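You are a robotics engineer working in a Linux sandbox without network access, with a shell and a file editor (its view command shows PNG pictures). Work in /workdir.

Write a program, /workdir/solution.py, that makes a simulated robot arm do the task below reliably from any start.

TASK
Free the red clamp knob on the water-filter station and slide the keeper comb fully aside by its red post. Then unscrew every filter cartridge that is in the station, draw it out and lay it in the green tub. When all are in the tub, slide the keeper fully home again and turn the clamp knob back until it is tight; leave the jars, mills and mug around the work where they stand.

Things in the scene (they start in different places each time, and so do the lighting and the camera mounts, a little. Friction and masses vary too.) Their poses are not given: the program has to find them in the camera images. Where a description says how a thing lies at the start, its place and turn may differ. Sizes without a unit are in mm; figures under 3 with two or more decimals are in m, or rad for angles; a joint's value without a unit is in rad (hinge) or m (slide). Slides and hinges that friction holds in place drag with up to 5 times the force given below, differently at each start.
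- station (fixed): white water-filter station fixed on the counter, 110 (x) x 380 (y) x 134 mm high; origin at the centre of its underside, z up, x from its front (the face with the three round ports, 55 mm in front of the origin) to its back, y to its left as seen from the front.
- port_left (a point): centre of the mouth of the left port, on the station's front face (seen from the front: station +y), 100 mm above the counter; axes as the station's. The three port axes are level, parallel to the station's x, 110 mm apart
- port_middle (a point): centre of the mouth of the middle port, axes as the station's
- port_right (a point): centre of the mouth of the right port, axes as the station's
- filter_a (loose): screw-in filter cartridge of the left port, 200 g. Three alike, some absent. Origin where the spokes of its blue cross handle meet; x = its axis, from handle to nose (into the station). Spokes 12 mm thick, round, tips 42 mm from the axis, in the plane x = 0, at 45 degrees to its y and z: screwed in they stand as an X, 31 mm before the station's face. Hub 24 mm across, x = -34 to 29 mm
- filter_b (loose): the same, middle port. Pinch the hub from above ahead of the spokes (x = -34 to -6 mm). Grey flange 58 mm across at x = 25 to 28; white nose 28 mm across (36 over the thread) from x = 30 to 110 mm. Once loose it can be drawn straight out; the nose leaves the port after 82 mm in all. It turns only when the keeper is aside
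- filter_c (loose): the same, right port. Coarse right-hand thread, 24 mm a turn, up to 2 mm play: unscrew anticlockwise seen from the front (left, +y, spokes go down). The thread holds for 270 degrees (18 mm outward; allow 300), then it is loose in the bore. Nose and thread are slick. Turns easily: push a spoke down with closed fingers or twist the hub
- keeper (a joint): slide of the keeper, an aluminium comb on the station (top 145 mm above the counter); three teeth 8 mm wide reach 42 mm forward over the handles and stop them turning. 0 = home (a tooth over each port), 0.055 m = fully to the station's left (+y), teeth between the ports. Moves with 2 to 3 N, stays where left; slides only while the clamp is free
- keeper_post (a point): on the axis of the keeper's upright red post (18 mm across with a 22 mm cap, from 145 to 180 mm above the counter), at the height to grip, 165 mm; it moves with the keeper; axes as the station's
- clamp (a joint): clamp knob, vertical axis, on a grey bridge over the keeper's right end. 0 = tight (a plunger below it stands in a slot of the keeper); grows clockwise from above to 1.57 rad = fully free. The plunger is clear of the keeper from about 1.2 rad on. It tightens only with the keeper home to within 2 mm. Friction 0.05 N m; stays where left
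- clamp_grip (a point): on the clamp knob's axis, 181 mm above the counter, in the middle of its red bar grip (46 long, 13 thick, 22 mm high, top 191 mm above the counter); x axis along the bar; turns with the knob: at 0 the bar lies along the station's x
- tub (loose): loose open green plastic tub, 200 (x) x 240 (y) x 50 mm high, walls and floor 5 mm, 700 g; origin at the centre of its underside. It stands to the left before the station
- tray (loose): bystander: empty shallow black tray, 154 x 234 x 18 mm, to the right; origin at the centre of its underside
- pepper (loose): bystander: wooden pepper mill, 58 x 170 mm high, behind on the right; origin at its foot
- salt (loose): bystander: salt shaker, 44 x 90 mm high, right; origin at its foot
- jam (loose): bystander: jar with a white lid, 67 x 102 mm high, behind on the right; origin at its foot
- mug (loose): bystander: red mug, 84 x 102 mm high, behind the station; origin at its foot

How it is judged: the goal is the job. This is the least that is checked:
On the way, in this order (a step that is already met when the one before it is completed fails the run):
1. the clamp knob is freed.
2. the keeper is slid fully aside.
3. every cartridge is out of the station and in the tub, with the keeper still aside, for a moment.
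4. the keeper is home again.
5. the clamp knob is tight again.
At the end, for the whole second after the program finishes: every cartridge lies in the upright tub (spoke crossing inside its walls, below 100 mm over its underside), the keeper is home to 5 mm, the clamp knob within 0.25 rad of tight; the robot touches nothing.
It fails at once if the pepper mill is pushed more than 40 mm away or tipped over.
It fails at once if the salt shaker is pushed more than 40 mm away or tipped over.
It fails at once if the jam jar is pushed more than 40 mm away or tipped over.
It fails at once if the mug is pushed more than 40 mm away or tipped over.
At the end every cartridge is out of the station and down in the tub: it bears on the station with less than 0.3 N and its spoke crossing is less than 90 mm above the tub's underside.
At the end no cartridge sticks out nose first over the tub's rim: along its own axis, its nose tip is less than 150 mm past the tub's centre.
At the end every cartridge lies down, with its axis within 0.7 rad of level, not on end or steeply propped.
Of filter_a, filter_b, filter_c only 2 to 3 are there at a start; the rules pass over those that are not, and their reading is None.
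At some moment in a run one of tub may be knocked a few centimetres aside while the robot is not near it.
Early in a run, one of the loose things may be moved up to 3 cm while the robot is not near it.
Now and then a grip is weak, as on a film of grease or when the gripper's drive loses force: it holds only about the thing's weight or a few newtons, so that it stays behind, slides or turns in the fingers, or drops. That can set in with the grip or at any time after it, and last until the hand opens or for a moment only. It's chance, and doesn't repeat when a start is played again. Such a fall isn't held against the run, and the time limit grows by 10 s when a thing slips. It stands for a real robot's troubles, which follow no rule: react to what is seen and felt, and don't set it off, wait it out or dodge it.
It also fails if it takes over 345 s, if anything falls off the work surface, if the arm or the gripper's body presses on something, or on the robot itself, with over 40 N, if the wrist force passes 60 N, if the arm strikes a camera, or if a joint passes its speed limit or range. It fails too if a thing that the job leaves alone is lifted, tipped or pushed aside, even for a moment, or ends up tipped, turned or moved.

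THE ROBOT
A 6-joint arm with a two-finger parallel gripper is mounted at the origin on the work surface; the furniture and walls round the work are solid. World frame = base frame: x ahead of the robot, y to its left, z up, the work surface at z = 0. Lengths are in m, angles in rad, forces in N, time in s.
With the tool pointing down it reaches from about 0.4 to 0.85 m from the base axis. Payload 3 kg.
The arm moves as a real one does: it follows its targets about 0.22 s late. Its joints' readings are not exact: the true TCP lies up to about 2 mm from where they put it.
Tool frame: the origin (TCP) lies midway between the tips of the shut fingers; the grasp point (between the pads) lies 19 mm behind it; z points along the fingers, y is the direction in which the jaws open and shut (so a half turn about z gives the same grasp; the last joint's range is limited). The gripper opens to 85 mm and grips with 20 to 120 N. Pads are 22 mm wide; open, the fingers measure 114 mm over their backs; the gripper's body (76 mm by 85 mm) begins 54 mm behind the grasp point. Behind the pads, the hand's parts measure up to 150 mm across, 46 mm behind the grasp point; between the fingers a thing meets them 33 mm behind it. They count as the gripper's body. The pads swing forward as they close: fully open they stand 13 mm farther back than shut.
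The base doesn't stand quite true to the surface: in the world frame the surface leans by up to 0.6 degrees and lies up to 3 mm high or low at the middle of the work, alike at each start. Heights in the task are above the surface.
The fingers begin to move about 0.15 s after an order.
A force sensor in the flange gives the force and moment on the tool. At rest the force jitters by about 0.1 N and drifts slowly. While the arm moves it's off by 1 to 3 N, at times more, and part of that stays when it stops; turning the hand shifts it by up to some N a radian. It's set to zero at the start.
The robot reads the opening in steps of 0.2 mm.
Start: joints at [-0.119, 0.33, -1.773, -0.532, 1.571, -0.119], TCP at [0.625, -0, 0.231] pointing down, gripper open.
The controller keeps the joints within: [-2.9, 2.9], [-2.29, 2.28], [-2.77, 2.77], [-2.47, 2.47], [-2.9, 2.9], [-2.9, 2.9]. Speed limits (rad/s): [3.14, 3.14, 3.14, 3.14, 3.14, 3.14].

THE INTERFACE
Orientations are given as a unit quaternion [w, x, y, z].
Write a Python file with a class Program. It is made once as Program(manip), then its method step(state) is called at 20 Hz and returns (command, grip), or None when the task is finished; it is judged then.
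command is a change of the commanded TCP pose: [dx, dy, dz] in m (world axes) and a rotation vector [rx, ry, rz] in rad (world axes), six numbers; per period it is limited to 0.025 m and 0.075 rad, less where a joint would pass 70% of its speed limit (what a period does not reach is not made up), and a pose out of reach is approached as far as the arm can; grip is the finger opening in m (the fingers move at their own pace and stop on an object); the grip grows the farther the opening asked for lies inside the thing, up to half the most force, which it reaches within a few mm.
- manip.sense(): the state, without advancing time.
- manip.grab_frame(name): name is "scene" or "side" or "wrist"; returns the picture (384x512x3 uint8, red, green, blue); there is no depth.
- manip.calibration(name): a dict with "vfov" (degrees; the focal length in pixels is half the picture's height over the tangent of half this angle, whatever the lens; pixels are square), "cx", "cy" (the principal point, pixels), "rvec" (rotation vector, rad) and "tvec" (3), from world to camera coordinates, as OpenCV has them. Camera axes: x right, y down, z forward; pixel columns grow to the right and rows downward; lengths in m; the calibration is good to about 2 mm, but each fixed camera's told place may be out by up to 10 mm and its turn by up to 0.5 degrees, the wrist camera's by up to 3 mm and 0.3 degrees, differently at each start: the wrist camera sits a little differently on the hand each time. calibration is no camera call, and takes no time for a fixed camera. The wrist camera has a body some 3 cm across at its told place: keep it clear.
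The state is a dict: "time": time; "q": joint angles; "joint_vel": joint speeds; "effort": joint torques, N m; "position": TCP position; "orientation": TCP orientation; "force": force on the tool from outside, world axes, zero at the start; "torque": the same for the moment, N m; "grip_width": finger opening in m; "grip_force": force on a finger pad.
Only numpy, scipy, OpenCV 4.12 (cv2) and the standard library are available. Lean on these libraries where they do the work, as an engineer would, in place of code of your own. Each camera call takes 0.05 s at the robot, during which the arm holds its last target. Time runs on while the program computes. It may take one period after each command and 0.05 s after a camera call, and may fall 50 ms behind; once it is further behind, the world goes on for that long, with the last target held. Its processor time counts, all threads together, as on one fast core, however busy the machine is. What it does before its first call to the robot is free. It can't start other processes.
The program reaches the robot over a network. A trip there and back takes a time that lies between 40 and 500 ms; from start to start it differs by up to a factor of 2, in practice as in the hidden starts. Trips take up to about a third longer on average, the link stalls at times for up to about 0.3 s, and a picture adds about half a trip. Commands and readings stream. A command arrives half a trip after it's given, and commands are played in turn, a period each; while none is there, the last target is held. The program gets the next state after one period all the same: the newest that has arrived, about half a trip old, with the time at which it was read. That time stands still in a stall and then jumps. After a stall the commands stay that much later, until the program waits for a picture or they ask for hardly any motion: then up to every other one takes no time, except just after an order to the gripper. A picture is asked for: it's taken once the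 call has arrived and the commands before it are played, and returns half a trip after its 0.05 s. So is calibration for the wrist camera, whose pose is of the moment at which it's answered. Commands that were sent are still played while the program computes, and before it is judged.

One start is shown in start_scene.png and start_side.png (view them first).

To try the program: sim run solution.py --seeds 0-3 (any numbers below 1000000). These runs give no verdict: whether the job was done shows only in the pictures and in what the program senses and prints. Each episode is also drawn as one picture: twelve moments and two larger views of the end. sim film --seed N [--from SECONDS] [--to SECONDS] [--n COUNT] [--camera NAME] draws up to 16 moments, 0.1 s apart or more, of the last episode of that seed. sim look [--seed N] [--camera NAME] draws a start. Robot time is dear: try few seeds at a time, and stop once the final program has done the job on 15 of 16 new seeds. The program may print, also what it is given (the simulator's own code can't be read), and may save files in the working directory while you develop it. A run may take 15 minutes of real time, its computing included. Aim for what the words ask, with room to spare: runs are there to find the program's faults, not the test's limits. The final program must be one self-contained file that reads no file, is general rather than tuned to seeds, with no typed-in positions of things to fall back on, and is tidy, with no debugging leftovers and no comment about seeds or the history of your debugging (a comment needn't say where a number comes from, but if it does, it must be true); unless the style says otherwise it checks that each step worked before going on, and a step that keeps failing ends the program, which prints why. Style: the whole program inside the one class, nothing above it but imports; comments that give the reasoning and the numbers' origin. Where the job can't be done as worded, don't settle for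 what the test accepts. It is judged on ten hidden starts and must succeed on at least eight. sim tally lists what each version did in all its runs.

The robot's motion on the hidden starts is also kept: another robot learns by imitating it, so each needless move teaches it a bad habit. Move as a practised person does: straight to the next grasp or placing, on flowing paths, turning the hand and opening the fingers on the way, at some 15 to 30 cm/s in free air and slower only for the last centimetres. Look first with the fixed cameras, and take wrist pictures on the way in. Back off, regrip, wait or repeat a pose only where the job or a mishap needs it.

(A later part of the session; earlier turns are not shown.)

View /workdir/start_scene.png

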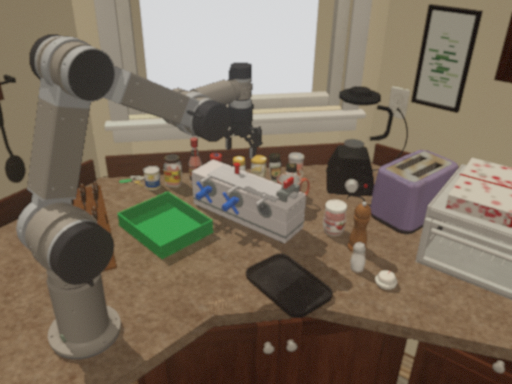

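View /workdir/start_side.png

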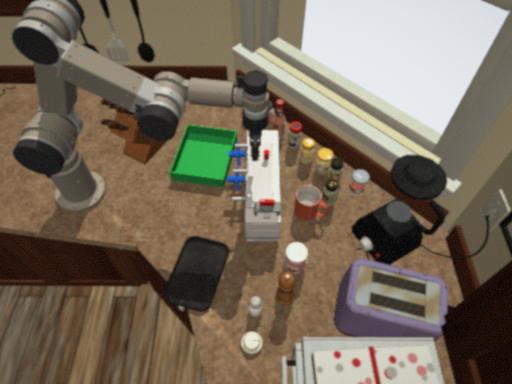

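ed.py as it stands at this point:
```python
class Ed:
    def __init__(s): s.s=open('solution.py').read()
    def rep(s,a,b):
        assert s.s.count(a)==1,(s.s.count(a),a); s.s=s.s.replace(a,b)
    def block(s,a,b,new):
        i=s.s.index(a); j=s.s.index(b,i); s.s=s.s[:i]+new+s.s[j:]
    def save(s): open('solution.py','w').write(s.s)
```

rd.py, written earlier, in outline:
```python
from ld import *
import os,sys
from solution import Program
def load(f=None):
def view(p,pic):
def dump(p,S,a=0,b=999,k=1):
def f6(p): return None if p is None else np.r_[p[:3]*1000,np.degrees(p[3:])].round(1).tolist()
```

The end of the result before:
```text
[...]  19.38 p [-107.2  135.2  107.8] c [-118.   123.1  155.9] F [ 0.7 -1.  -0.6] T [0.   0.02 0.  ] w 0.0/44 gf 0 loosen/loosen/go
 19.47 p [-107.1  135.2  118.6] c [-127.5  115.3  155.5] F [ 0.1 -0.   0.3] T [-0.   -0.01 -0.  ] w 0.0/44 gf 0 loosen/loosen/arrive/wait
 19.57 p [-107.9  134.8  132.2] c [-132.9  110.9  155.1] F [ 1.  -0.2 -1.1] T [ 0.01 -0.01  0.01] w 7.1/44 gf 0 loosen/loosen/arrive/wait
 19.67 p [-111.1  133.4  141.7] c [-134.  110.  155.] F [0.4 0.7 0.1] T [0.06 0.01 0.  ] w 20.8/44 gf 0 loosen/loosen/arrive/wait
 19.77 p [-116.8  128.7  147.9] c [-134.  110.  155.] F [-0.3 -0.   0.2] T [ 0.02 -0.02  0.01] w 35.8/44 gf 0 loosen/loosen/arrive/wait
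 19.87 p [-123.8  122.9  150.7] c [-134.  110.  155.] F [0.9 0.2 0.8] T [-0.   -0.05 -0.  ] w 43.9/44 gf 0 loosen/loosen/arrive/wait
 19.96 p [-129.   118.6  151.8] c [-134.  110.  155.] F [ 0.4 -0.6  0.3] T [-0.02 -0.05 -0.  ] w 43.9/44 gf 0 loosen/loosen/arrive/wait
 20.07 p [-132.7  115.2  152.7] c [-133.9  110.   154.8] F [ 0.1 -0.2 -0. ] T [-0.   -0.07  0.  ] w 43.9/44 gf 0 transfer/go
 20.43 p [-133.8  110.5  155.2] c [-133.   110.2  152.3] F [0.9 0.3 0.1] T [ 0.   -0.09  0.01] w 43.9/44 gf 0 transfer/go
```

```bash
cd /workdir && python3 - <<'E'
from ed import Ed
e=Ed()
e.block('    def turn_knob','    def slide_keeper','''    def turn_knob(self, angle, end):
        """Turns the bar between jaws set 1.5 mm wider than it, like a spanner, until the stop is felt.

        Clamped, the bar would drag the stiff arm round with it by whatever the two axes are apart.
        """
        height, jaws = 0.175, 0.0145    # the fingertips stay 6 mm above the knob's disc
        way = 1 if end else -1
        past = end + 0.12 * way         # 0.07 rad of play in the jaws, and the rest seats the knob

        def twist():
            return way * (self.state["torque"][2] - rest)

        for _ in range(self.TRIES):
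            self.grip = 0.034
            yield from self.go(self.at(*self.KNOB, 0.215, -angle))
            yield from self.go(self.at(*self.KNOB, 0.205, -angle), 0.05)
            yield from self.go(self.at(*self.KNOB, height, -angle), 0.1)
            rest = self.state["torque"][2]
            yield from self.pinch(jaws)
            yield from self.go(self.at(*self.KNOB, height, -past))
            seated = max(twist(), 0.05) + 0.15
            yield from self.wait(1.2, lambda: twist() > seated and abs(self.hand()[3] - self.goal[3]) < 0.1)
            turned = twist() > seated and self.state["grip_width"] < jaws + 0.002
            yield from self.release(0.036 if turned else 0.06)
            yield from self.go(self.at(*self.KNOB, 0.22, -past), 0.15)
            if not turned:
                yield from self.arrive(0.002)
                angle = self.knob_angle(self.wrist_view())
            if turned or abs(angle - end) < 0.08:
                return
            print(f"The clamp knob stopped at {angle:.2f} rad; turning it again.")
        raise RuntimeError("the clamp knob will not turn")

''')
e.save()
E
cat > off3.py <<'E'
from rd import *
import time
class M:
    def __init__(s,d): s.d=d
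    def grab_frame(s,n): return s.d[n]
    def calibration(s,n): return s.d[n+'_c']
    def sense(s): return s.d['st']
ims=[]
for f in sorted(glob.glob('d/s_*.pkl'),key=os.path.getmtime)+sorted(glob.glob('d/p?_*.pkl')):
    d=pickle.load(open(f,'rb')); p=Program(M(d)); t=time.time(); p.step(d['st']); t=time.time()-t
    print(f,f6(p.station),f6(getattr(p,'tub',None)),p.waiting,(p.mount*1000).round(1),'%.2f'%t)
    v=p.mounted(d['wrist'],p.mount,Ro.from_quat(d['st']['orientation'],scalar_first=True).as_matrix(),d['st']['position']); im=d['wrist'].copy()
    for u in p.project(v,p.place(p.station,p.top_edges()[0])): cv2.circle(im,tuple(u.round().astype(int).tolist()),1,(255,0,255),-1)
    ims.append(im)
sv('m.png',np.vstack([np.hstack(ims[i:i+3]) for i in (0,3,6)]))
E
python3 off3.py
```

View /workdir/m.png

```text
d/s_57489746.pkl [590.0, 30.0, 0.0, -5.0, 0.0, 0.0] None [] [0. 0. 0. 0. 0. 0.] 0.18
d/s_55494747.pkl [585.0, 0.0, 0.0, 5.0, 0.0, 0.0] None [] [0. 0. 0. 0. 0. 0.] 0.17
d/s_62257083.pkl [560.0, -95.0, 0.0, -9.0, 0.0, 0.0] None [] [0. 0. 0. 0. 0. 0.] 0.15
d/s_58293136.pkl [630.0, 5.0, 0.0, -9.0, 0.0, 0.0] None [] [0. 0. 0. 0. 0. 0.] 0.16
d/s_58104605.pkl [579.1, -17.4, -4.3, -3.5, 0.2, 0.5] [429.4, 319.7, -1.2, 9.5, 0.0, 0.0] ['left', 'right'] [-0.8 -2.5  0.1 -0.6  0.4 -0.2] 0.22
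d/s_55336694.pkl [650.0, -15.0, 0.0, -11.0, 0.0, 0.0] None [] [0. 0. 0. 0. 0. 0.] 0.15
d/s_60609619.pkl [653.0, -7.4, 1.3, 5.5, -0.0, -0.0] [415.0, 341.4, 0.9, 32.9, 0.0, 0.0] ['left', 'middle'] [ 1.   0.9 -1.5 -1.4 -0.4  0.6] 0.20
d/s_60933714.pkl [535.0, -35.0, 0.0, -3.0, 0.0, 0.0] None [] [0. 0. 0. 0. 0. 0.] 0.15
d/s_52350366.pkl [615.0, -30.0, 0.0, -13.0, 0.0, 0.0] None [] [0. 0. 0. 0. 0. 0.] 0.15
d/p0_414.pkl [665.6, 27.8, 0.8, 4.2, 0.0, -0.0] [452.1, 189.5, 0.8, 2.7, 0.0, 0.0] ['left', 'middle', 'right'] [ 1.   2.1  0.1 -0.9  0.1  0.2] 0.21
d/p1_720.pkl [669.5, -3.4, 1.2, -8.3, -0.0, -0.1] [409.4, 169.0, 0.9, -11.1, 0.0, 0.0] ['left', 'right'] [ 1.5 -0.9  0.5 -1.1 -0.   0.9] 0.21
d/p2_117.pkl [653.3, -6.0, 1.5, 0.5, -0.1, -0.1] [400.1, 159.4, 0.8, -25.9, 0.0, 0.0] ['left', 'middle', 'right'] [-0.2  0.   0.9 -0.5 -0.4  0.5] 0.22
d/p3_358.pkl [658.4, -2.4, 1.2, -7.2, -0.1, -0.2] [479.6, 208.9, 0.3, -1.7, 0.0, 0.0] ['middle', 'right'] [ 2.3 -0.1 -0.7  1.5 -0.3 -0.2] 0.20
d/p4_597.pkl [678.3, 12.0, 0.7, -7.2, 0.0, -0.1] [414.1, 390.1, 0.3, 12.3, 0.0, 0.0] ['middle', 'right'] [-0.6  0.1 -2.5 -0.6 -0.3  0.5] 0.19
d/p5_394.pkl [666.6, 1.0, 1.3, -2.7, -0.1, -0.1] [430.0, 159.9, 0.8, -7.9, 0.0, 0.0] ['left', 'middle', 'right'] [-0.1 -0.8  1.7 -0.5 -0.3  0.6] 0.18
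d/p6_195.pkl [674.6, 30.9, 0.6, -4.3, 0.0, -0.1] [469.6, 154.6, 0.5, -17.7, 0.0, 0.0] ['middle', 'right'] [-1.9 -0.5 -1.5  0.2 -0.4  0.1] 0.20
d/p7_477.pkl [668.5, 36.9, 0.7, -4.9, 0.0, -0.1] [422.2, 382.3, 0.2, 28.8, 0.0, 0.0] ['left', 'middle', 'right'] [-0.2  1.   0.4 -0.1  0.3  0.1] 0.21
```

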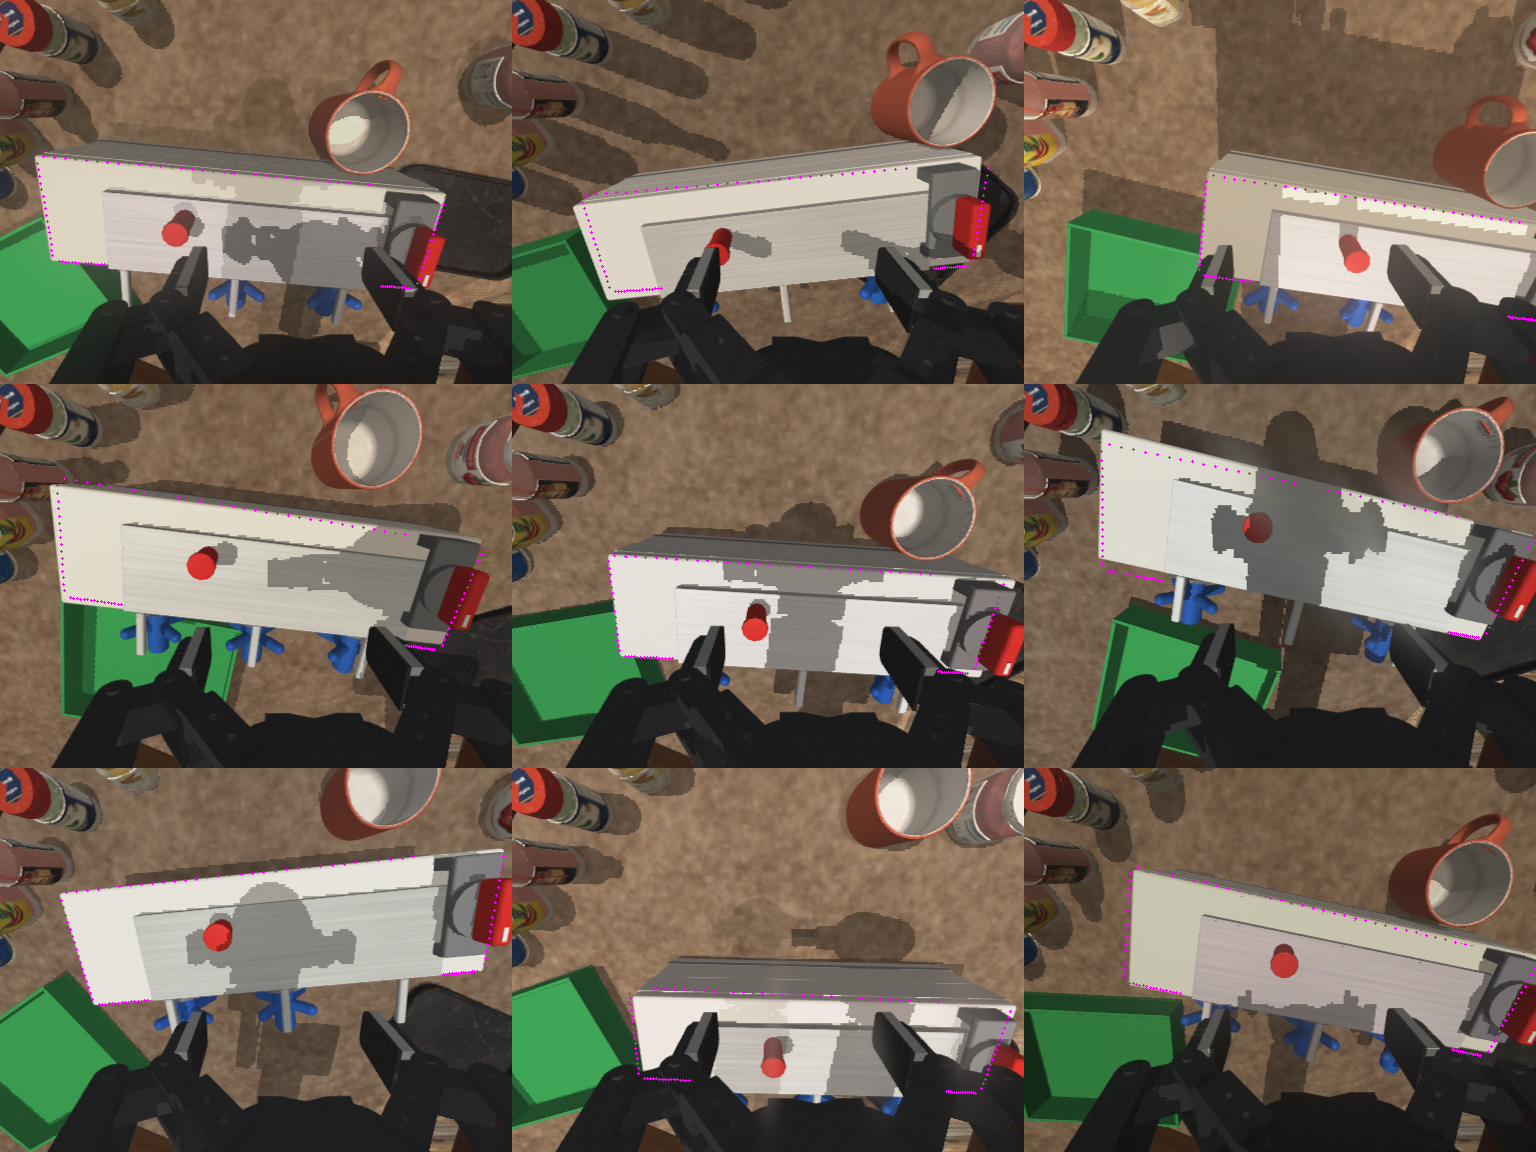

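```bash
cd /workdir && cat > rect.py <<'E'
from rd import *
exec(open('off3.py').read().split('ims=[]')[0])
ims=[]
for f in ('d/p0_414.pkl','d/s_60609619.pkl','d/p3_358.pkl'):
    d=pickle.load(open(f,'rb')); p=Program(M(d)); p.step(d['st'])
    v=p.mounted(d['wrist'],p.mount,Ro.from_quat(d['st']['orientation'],scalar_first=True).as_matrix(),d['st']['position'])
    Y,X=np.meshgrid(np.arange(200,-200,-.2),np.arange(70,-110,-.2)); u=p.project(v,p.place(p.station,np.c_[X.ravel(),Y.ravel(),np.full(X.size,145)]/1000)).reshape(*X.shape,2).astype(np.float32)
    im=cv2.remap(d['wrist'],u,None,cv2.INTER_CUBIC); ims.append(im)
    g=im.astype(float).mean(2)
    def edges(prof,ax):
        gr=np.abs(prof[5:]-prof[:-5]); return [(round(ax[i+2]-.1,1),round(prof[i+5]-prof[i])) for i in range(5,len(gr)-5) if gr[i]==gr[i-5:i+6].max() and gr[i]>4]
    xs=X[:,0];ys=Y[0]
    for y0 in(90,-80): print('x at',y0,edges(g[:,abs(ys-y0)<8].mean(1),xs))
    for x0 in(-20,-88): print('y at',x0,edges(g[abs(xs-x0)<4].mean(0),ys))
sv('m.png',np.vstack(ims[:2]))
E
python3 rect.py
```

View /workdir/m.png

```text
x at 90 [(np.float64(53.7), 65), (np.float64(30.5), -53), (np.float64(26.3), -5), (np.float64(24.1), 5), (np.float64(21.7), -5), (np.float64(12.1), 4), (np.float64(8.7), -5), (np.float64(6.5), 4), (np.float64(-2.5), 4), (np.float64(-41.5), -6), (np.float64(-43.5), 7), (np.float64(-49.7), -67), (np.float64(-54.7), -12), (np.float64(-81.1), 5)]
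x at -80 [(np.float64(63.3), 16), (np.float64(53.7), 57), (np.float64(30.7), -44), (np.float64(25.7), -5), (np.float64(11.7), -4), (np.float64(5.3), -5), (np.float64(-49.9), -61), (np.float64(-53.3), -9), (np.float64(-60.5), -6), (np.float64(-63.9), 6), (np.float64(-65.7), 6)]
y at -20 [(np.float64(194.1), 4), (np.float64(179.3), 43), (np.float64(125.5), -15), (np.float64(-129.1), -34), (np.float64(-132.5), -16), (np.float64(-137.1), -9), (np.float64(-140.3), 16), (np.float64(-147.3), -5), (np.float64(-149.1), -7), (np.float64(-157.3), 5), (np.float64(-163.1), -4), (np.float64(-178.1), 10), (np.float64(-181.3), -11), (np.float64(-183.3), 23), (np.float64(-187.3), -18)]
y at -88 [(np.float64(174.7), 22), (np.float64(113.7), 44), (np.float64(106.5), -38), (np.float64(95.9), 8), (np.float64(82.3), -5), (np.float64(78.7), -9), (np.float64(76.3), 17), (np.float64(62.7), -13), (np.float64(59.9), 7), (np.float64(57.7), 7), (np.float64(48.3), -16), (np.float64(42.7), 14), (np.float64(34.3), -8), (np.float64(27.9), 7), (np.float64(22.1), 5), (np.float64(18.9), 13), (np.float64(5.9), -19), (np.float64(4.1), 20), (np.float64(-2.5), -7), (np.float64(-4.3), 5), (np.float64(-11.9), -7), (np.float64(-14.1), 15), (np.float64(-84.9), -19), (np.float64(-87.3), 7), (np.float64(-89.7), 4), (np.float64(-103.7), -14), (np.float64(-106.3), 34), (np.float64(-113.5), -39), (np.float64(-173.9), -9), (np.float64(-176.3), -4)]
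x at 90 [(np.float64(63.1), -22), (np.float64(54.5), 101), (np.float64(30.9), -64), (np.float64(29.5), 71), (np.float64(24.9), 4), (np.float64(21.1), -4), (np.float64(13.3), 5), (np.float64(8.5), -9), (np.float64(-0.3), -7), (np.float64(-5.9), 6), (np.float64(-17.1), 17), (np.float64(-33.5), -4), (np.float64(-49.9), -56), (np.float64(-60.3), -5), (np.float64(-65.5), 6), (np.float64(-74.3), -9)]
x at -80 [(np.float64(63.5), -30), (np.float64(54.5), 99), (np.float64(30.7), -65), (np.float64(29.5), 64), (np.float64(16.1), 4), (np.float64(8.5), -6), (np.float64(-13.5), 5), (np.float64(-15.9), -4), (np.float64(-32.1), -5), (np.float64(-34.1), 4), (np.float64(-37.3), -5), (np.float64(-49.9), -62), (np.float64(-80.5), -20)]
y at -20 [(np.float64(192.7), 10), (np.float64(190.7), 11), (np.float64(181.1), 67), (np.float64(125.1), -21), (np.float64(85.5), -7), (np.float64(79.7), -13), (np.float64(78.1), 10), (np.float64(71.5), 9), (np.float64(65.7), -18), (np.float64(63.9), -9), (np.float64(60.1), -12), (np.float64(52.3), 8), (np.float64(48.5), -9), (np.float64(-63.5), 36), (np.float64(-132.3), -70), (np.float64(-137.9), -17), (np.float64(-141.7), 22), (np.float64(-164.9), -12), (np.float64(-169.9), -5), (np.float64(-172.1), -5), (np.float64(-173.9), -6), (np.float64(-176.7), -6), (np.float64(-182.7), 12), (np.float64(-186.7), 6), (np.float64(-191.1), 72), (np.float64(-195.3), -76)]
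y at -88 [(np.float64(190.9), -13), (np.float64(155.9), 15), (np.float64(115.5), -13), (np.float64(111.9), -24), (np.float64(104.1), 13), (np.float64(102.5), 12), (np.float64(90.9), -17), (np.float64(78.9), 48), (np.float64(58.5), -6), (np.float64(53.3), 5), (np.float64(46.5), -12), (np.float64(27.3), 12), (np.float64(24.9), -14), (np.float64(11.3), -7), (np.float64(4.1), 25), (np.float64(-3.9), -17), (np.float64(-8.9), 9), (np.float64(-19.7), 8), (np.float64(-29.5), 4), (np.float64(-71.5), -49), (np.float64(-81.3), 14), (np.float64(-84.9), 11), (np.float64(-100.3), -18), (np.float64(-102.5), 18), (np.float64(-105.7), 38), (np.float64(-113.1), -90), (np.float64(-187.7), 6), (np.float64(-190.9), 6), (np.float64(-193.1), 6)]
x at 90 [(np.float64(54.1), 68), (np.float64(30.9), -94), (np.float64(29.5), 94), (np.float64(18.3), -6), (np.float64(13.9), -5), (np.float64(12.1), 4), (np.float64(9.9), 6), (np.float64(-9.1), -5), (np.float64(-11.3), 5), (np.float64(-29.3), -4), (np.float64(-49.7), -92), (np.float64(-53.3), 35), (np.float64(-56.9), 5)]
x at -80 [(np.float64(54.1), 69), (np.float64(30.9), -77), (np.float64(29.5), 59), (np.float64(26.3), 5), (np.float64(-0.9), 4), (np.float64(-8.3), -8), (np.float64(-11.1), -30), (np.float64(-13.9), -19), (np.float64(-48.5), 24), (np.float64(-49.9), -18), (np.float64(-51.5), -13), (np.float64(-62.3), -9), (np.float64(-74.3), 6), (np.float64(-76.7), 7)]
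y at -20 [(np.float64(184.1), 9), (np.float64(181.7), 79), (np.float64(178.5), 16), (np.float64(124.9), -18), (np.float64(123.3), 11), (np.float64(-39.3), 5), (np.float64(-45.7), -14), (np.float64(-47.9), -20), (np.float64(-50.1), 4), (np.float64(-59.5), 15), (np.float64(-64.5), -6), (np.float64(-68.7), -14), (np.float64(-132.5), -23), (np.float64(-138.5), -10), (np.float64(-142.7), 7), (np.float64(-166.7), -5), (np.float64(-193.1), 16), (np.float64(-197.7), -20)]
y at -88 [(np.float64(183.7), 24), (np.float64(113.9), 45), (np.float64(107.1), -37), (np.float64(104.1), 13), (np.float64(66.3), -4), (np.float64(58.3), -20), (np.float64(51.9), 10), (np.float64(35.1), 22), (np.float64(12.5), -11), (np.float64(3.9), 40), (np.float64(-3.3), -49), (np.float64(-6.9), 24), (np.float64(-28.3), -4), (np.float64(-77.1), -9), (np.float64(-80.9), 6), (np.float64(-94.7), -5), (np.float64(-98.1), -27), (np.float64(-119.7), 5), (np.float64(-121.5), 4), (np.float64(-124.1), 6), (np.float64(-126.1), 5), (np.float64(-127.7), 5), (np.float64(-135.5), -4), (np.float64(-138.1), -5), (np.float64(-139.9), -5), (np.float64(-170.5), 8)]
```

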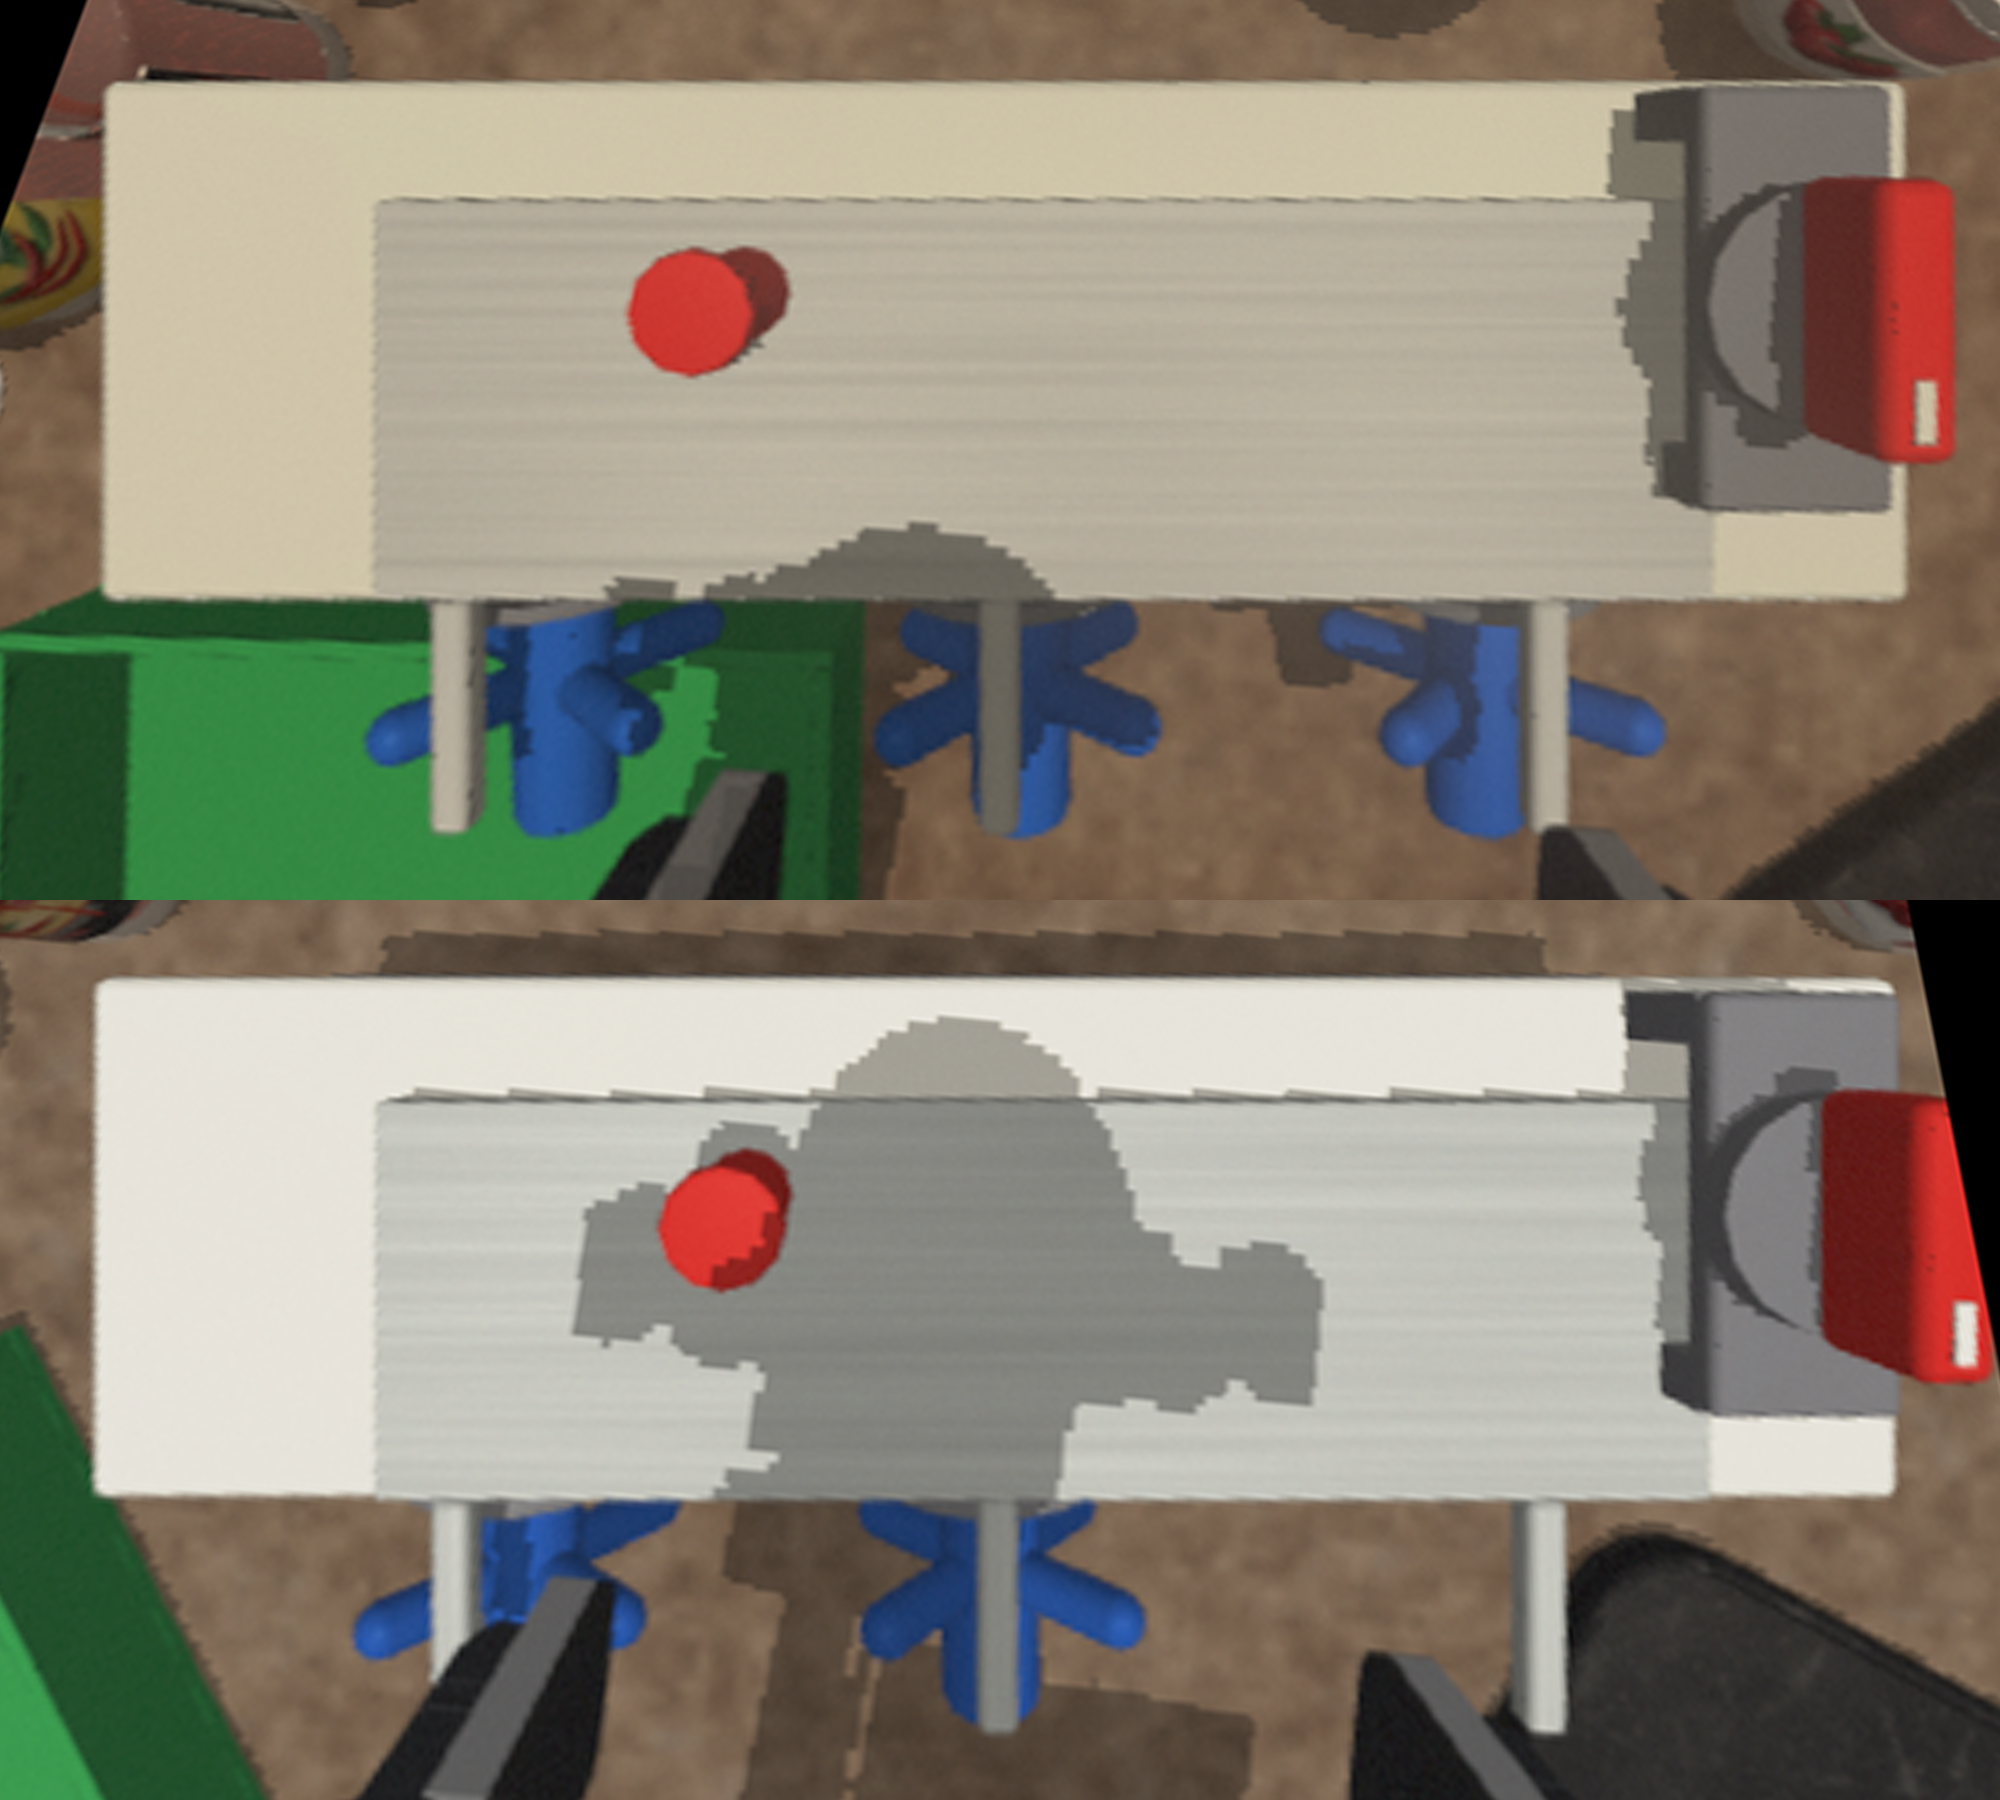

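```bash
cd /workdir && python3 - <<'E'
from ed import Ed
e=Ed()
e.block('    def top_edges','    def normals','''    def top_edges(self):
        """The rim of the station's top, a little inside its rounding, and of the keeper, measured in wrist pictures."""
        x, y, z, k = 54.5, 189.5, 133.2, 145
        edges = [((x, 183, z), (x, 40, z)), ((x, 30, z), (x, -115, z)), ((48, -y, z), (-48, -y, z)),
                 ((-x, -184, z), (-x, -152, z)), ((-x, 135, z), (-x, 184, z)), ((-48, y, z), (48, y, z)),
                 ((-50, -100, k), (-50, -10, k)), ((-50, 10, k), (-50, 100, k)), ((29.6, 20, k), (29.6, -115, k))]
        for tooth in (-110, 0, 110):
            edges += [((-58, tooth - 3.7, k), (-94, tooth - 3.7, k)), ((-94, tooth + 3.7, k), (-58, tooth + 3.7, k))]
        return self.along(edges, 12)

''')
e.block('    def guess_mount','    def post_offset','''    def best_match(self, view, grey, edges, candidates, spacing):
        """Which of many placings of the edge points finds the most rising edges in the picture."""
        pixels, step = self.project(view, candidates), spacing * self.normals(view, edges)[1]
        logs = cv2.GaussianBlur(np.log(grey + 15), (0, 0), 0.6 * spacing)
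        rise = self.sample(logs, pixels + step, np.nan) - self.sample(logs, pixels - step, np.nan)
        return np.nansum(np.clip(rise, 0, 0.3), axis=1).argmax()

''')
e.block('        smooth = cv2.GaussianBlur(image.astype','        def scenes','''        smooth = cv2.GaussianBlur(image.astype(np.float32), (0, 0), 0.7)
        grey, white = smooth.mean(2), smooth.min(2)

        # Shadows and the station's back face make many edges, so the whole pattern is matched first.
        offsets = np.array(list(itertools.product(np.arange(-8, 9) * 0.0005, repeat=3)))
        mount = np.r_[offsets[self.best_match(self.lens, grey, hand, hand[0] - offsets[:, None], 1)], 0, 0, 0]
        slides = np.array(list(itertools.product(np.arange(-8, 9) * 0.002, np.arange(-8, 9) * 0.002, [0])))
        yaws = np.radians(np.arange(-6, 6.1, 0.5))
        turned = np.array([self.place(self.station + (0, 0, 0, yaw, 0, 0), top[0]) for yaw in yaws])
        best = self.best_match(self.mounted(image, mount, *tool), white, self.place(self.station, top),
                               np.concatenate(turned[:, None] + slides[:, None]), 2)
        x = np.r_[self.station + np.r_[slides[best % len(slides)], yaws[best // len(slides)], 0, 0], mount]
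        # The counter's height and lean and the mount's errors are small by the task's limits.
        spread = np.r_[1, 1, 0.002, 1, 0.004, 0.004, [0.002] * 6]

''')
e.block('        for reach, grey, loss in','        self.station, self.mount = x','''        for reach in (4, 2.5):
            (outer, rim), (inner, _) = scenes(x)
            seen = self.find_edges(outer, white, rim, reach, 12), self.find_edges(inner, grey, hand, 3, 4)
            fit = least_squares(misfit, x, loss="cauchy", f_scale=0.6, x_scale=0.001, ftol=1e-4)
            x = fit.x
        found = seen[0][1].any(1)
        share = np.mean(found & (np.abs(fit.fun[:len(found)]) < 1.2))
        print(round(share,2),(self.post_offset(self.mounted(image, x[6:], *tool), x[:6])*1000).round(1),end=' ')
        if share < 0.55 or np.linalg.norm(self.post_offset(self.mounted(image, x[6:], *tool), x[:6])) > 0.004:
            self.station = x[:6]
            return False
''')
e.save()
E
python3 off3.py
```

View /workdir/m.png

```text
0.86 [-0.5  0.6] d/s_57489746.pkl [591.4, 31.1, 1.1, -5.4, 0.0, -0.2] [423.3, 364.2, 0.3, 25.8, 0.0, 0.0] ['middle', 'right'] [ 1.8  0.6 -0.   0.6  0.5 -0.1] 0.33
0.66 [ 8.5 -4.9] d/s_55494747.pkl [585.1, 6.8, 1.3, 7.3, 0.0, -0.2] None [] [0. 0. 0. 0. 0. 0.] 0.18
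0.57 [-0.4  0.1] d/s_62257083.pkl [562.0, -94.7, 1.3, -9.8, 0.0, 0.0] [430.2, 206.0, 1.4, -15.5, 0.0, 0.0] ['left', 'middle'] [ 0.8 -0.5  0.1 -0.9 -0.   0.6] 0.23
0.89 [ 1.9 -1.3] d/s_58293136.pkl [630.6, 10.4, 0.7, -6.9, 0.0, -0.2] [448.0, 174.9, 0.4, -12.3, 0.0, 0.0] ['left', 'middle', 'right'] [-0.6 -1.5  0.4 -0.1  0.2  0.8] 0.27
0.66 [ 4.5 -0.2] d/s_58104605.pkl [580.9, -20.5, 1.1, -3.6, 0.0, -0.1] None [] [0. 0. 0. 0. 0. 0.] 0.18
0.74 [ 75.2 127.8] d/s_55336694.pkl [652.6, -12.4, 0.6, -13.0, 0.0, -0.1] None [] [0. 0. 0. 0. 0. 0.] 0.17
0.89 [ 1.3 -0.7] d/s_60609619.pkl [653.0, -7.1, 1.0, 5.5, -0.1, -0.1] [414.6, 342.4, 0.1, 32.8, 0.0, 0.0] ['left', 'middle'] [ 1.   0.9 -1.5 -1.2 -0.6  0.6] 0.25
0.36 [-1.1  0.5] d/s_60933714.pkl [531.1, -40.4, 1.3, -1.5, 0.1, -0.1] None [] [0. 0. 0. 0. 0. 0.] 0.17
0.67 [ 0.1 -0.3] d/s_52350366.pkl [614.2, -34.9, 0.1, -11.7, -0.0, -0.2] [424.0, 297.7, -0.9, -3.2, 0.0, 0.0] ['left', 'middle', 'right'] [-1.1  1.3 -0.9 -0.  -0.5  0.3] 0.24
0.92 [0.3 0.2] d/p0_414.pkl [665.5, 27.8, 0.8, 4.2, 0.1, -0.0] [452.1, 189.4, 0.9, 2.7, 0.0, 0.0] ['left', 'middle', 'right'] [ 1.   2.1  0.1 -0.8  0.2  0.2] 0.25
0.87 [ 0.4 -0.4] d/p1_720.pkl [669.5, -3.0, 1.0, -8.3, -0.0, -0.1] [409.1, 169.2, 0.7, -11.1, 0.0, 0.0] ['left', 'right'] [ 1.5 -0.9  0.5 -0.9 -0.   0.7] 0.24
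0.91 [ 1.2 -0.6] d/p2_117.pkl [653.1, -5.5, 1.1, 0.5, -0.0, -0.1] [400.2, 159.4, 0.8, -25.9, 0.0, 0.0] ['left', 'middle', 'right'] [-0.3  0.   0.8 -0.2 -0.   0.4] 0.23
0.82 [ 0.6 -0.8] d/p3_358.pkl [658.3, -2.0, 0.9, -7.2, 0.0, -0.3] [479.7, 208.9, 0.1, -1.7, 0.0, 0.0] ['middle', 'right'] [ 2.2 -0.1 -0.7  1.5  0.2 -0.2] 0.24
0.89 [ 0.6 -0.1] d/p4_597.pkl [678.4, 12.1, 0.7, -7.2, -0.1, -0.2] [413.2, 390.7, -0.7, 12.5, 0.0, 0.0] ['middle', 'right'] [-0.6  0.1 -2.5 -0.3 -0.6  0.6] 0.23
0.89 [ 0.6 -0.4] d/p5_394.pkl [666.5, 1.3, 1.0, -2.7, -0.0, -0.1] [430.0, 160.0, 0.6, -7.9, 0.0, 0.0] ['left', 'middle', 'right'] [-0.1 -0.8  1.7 -0.4 -0.1  0.6] 0.23
0.96 [ 0.8 -1.5] d/p6_195.pkl [674.6, 31.0, 0.6, -4.3, -0.0, -0.1] [469.4, 154.8, 0.2, -17.7, 0.0, 0.0] ['middle', 'right'] [-1.9 -0.5 -1.5  0.2 -0.6  0.2] 0.22
0.93 [ 1. -2.] d/p7_477.pkl [668.4, 36.9, 0.6, -4.9, 0.0, -0.1] [422.0, 382.4, 0.1, 28.9, 0.0, 0.0] ['left', 'middle', 'right'] [-0.2  1.   0.4 -0.1  0.2  0.1] 0.23
```

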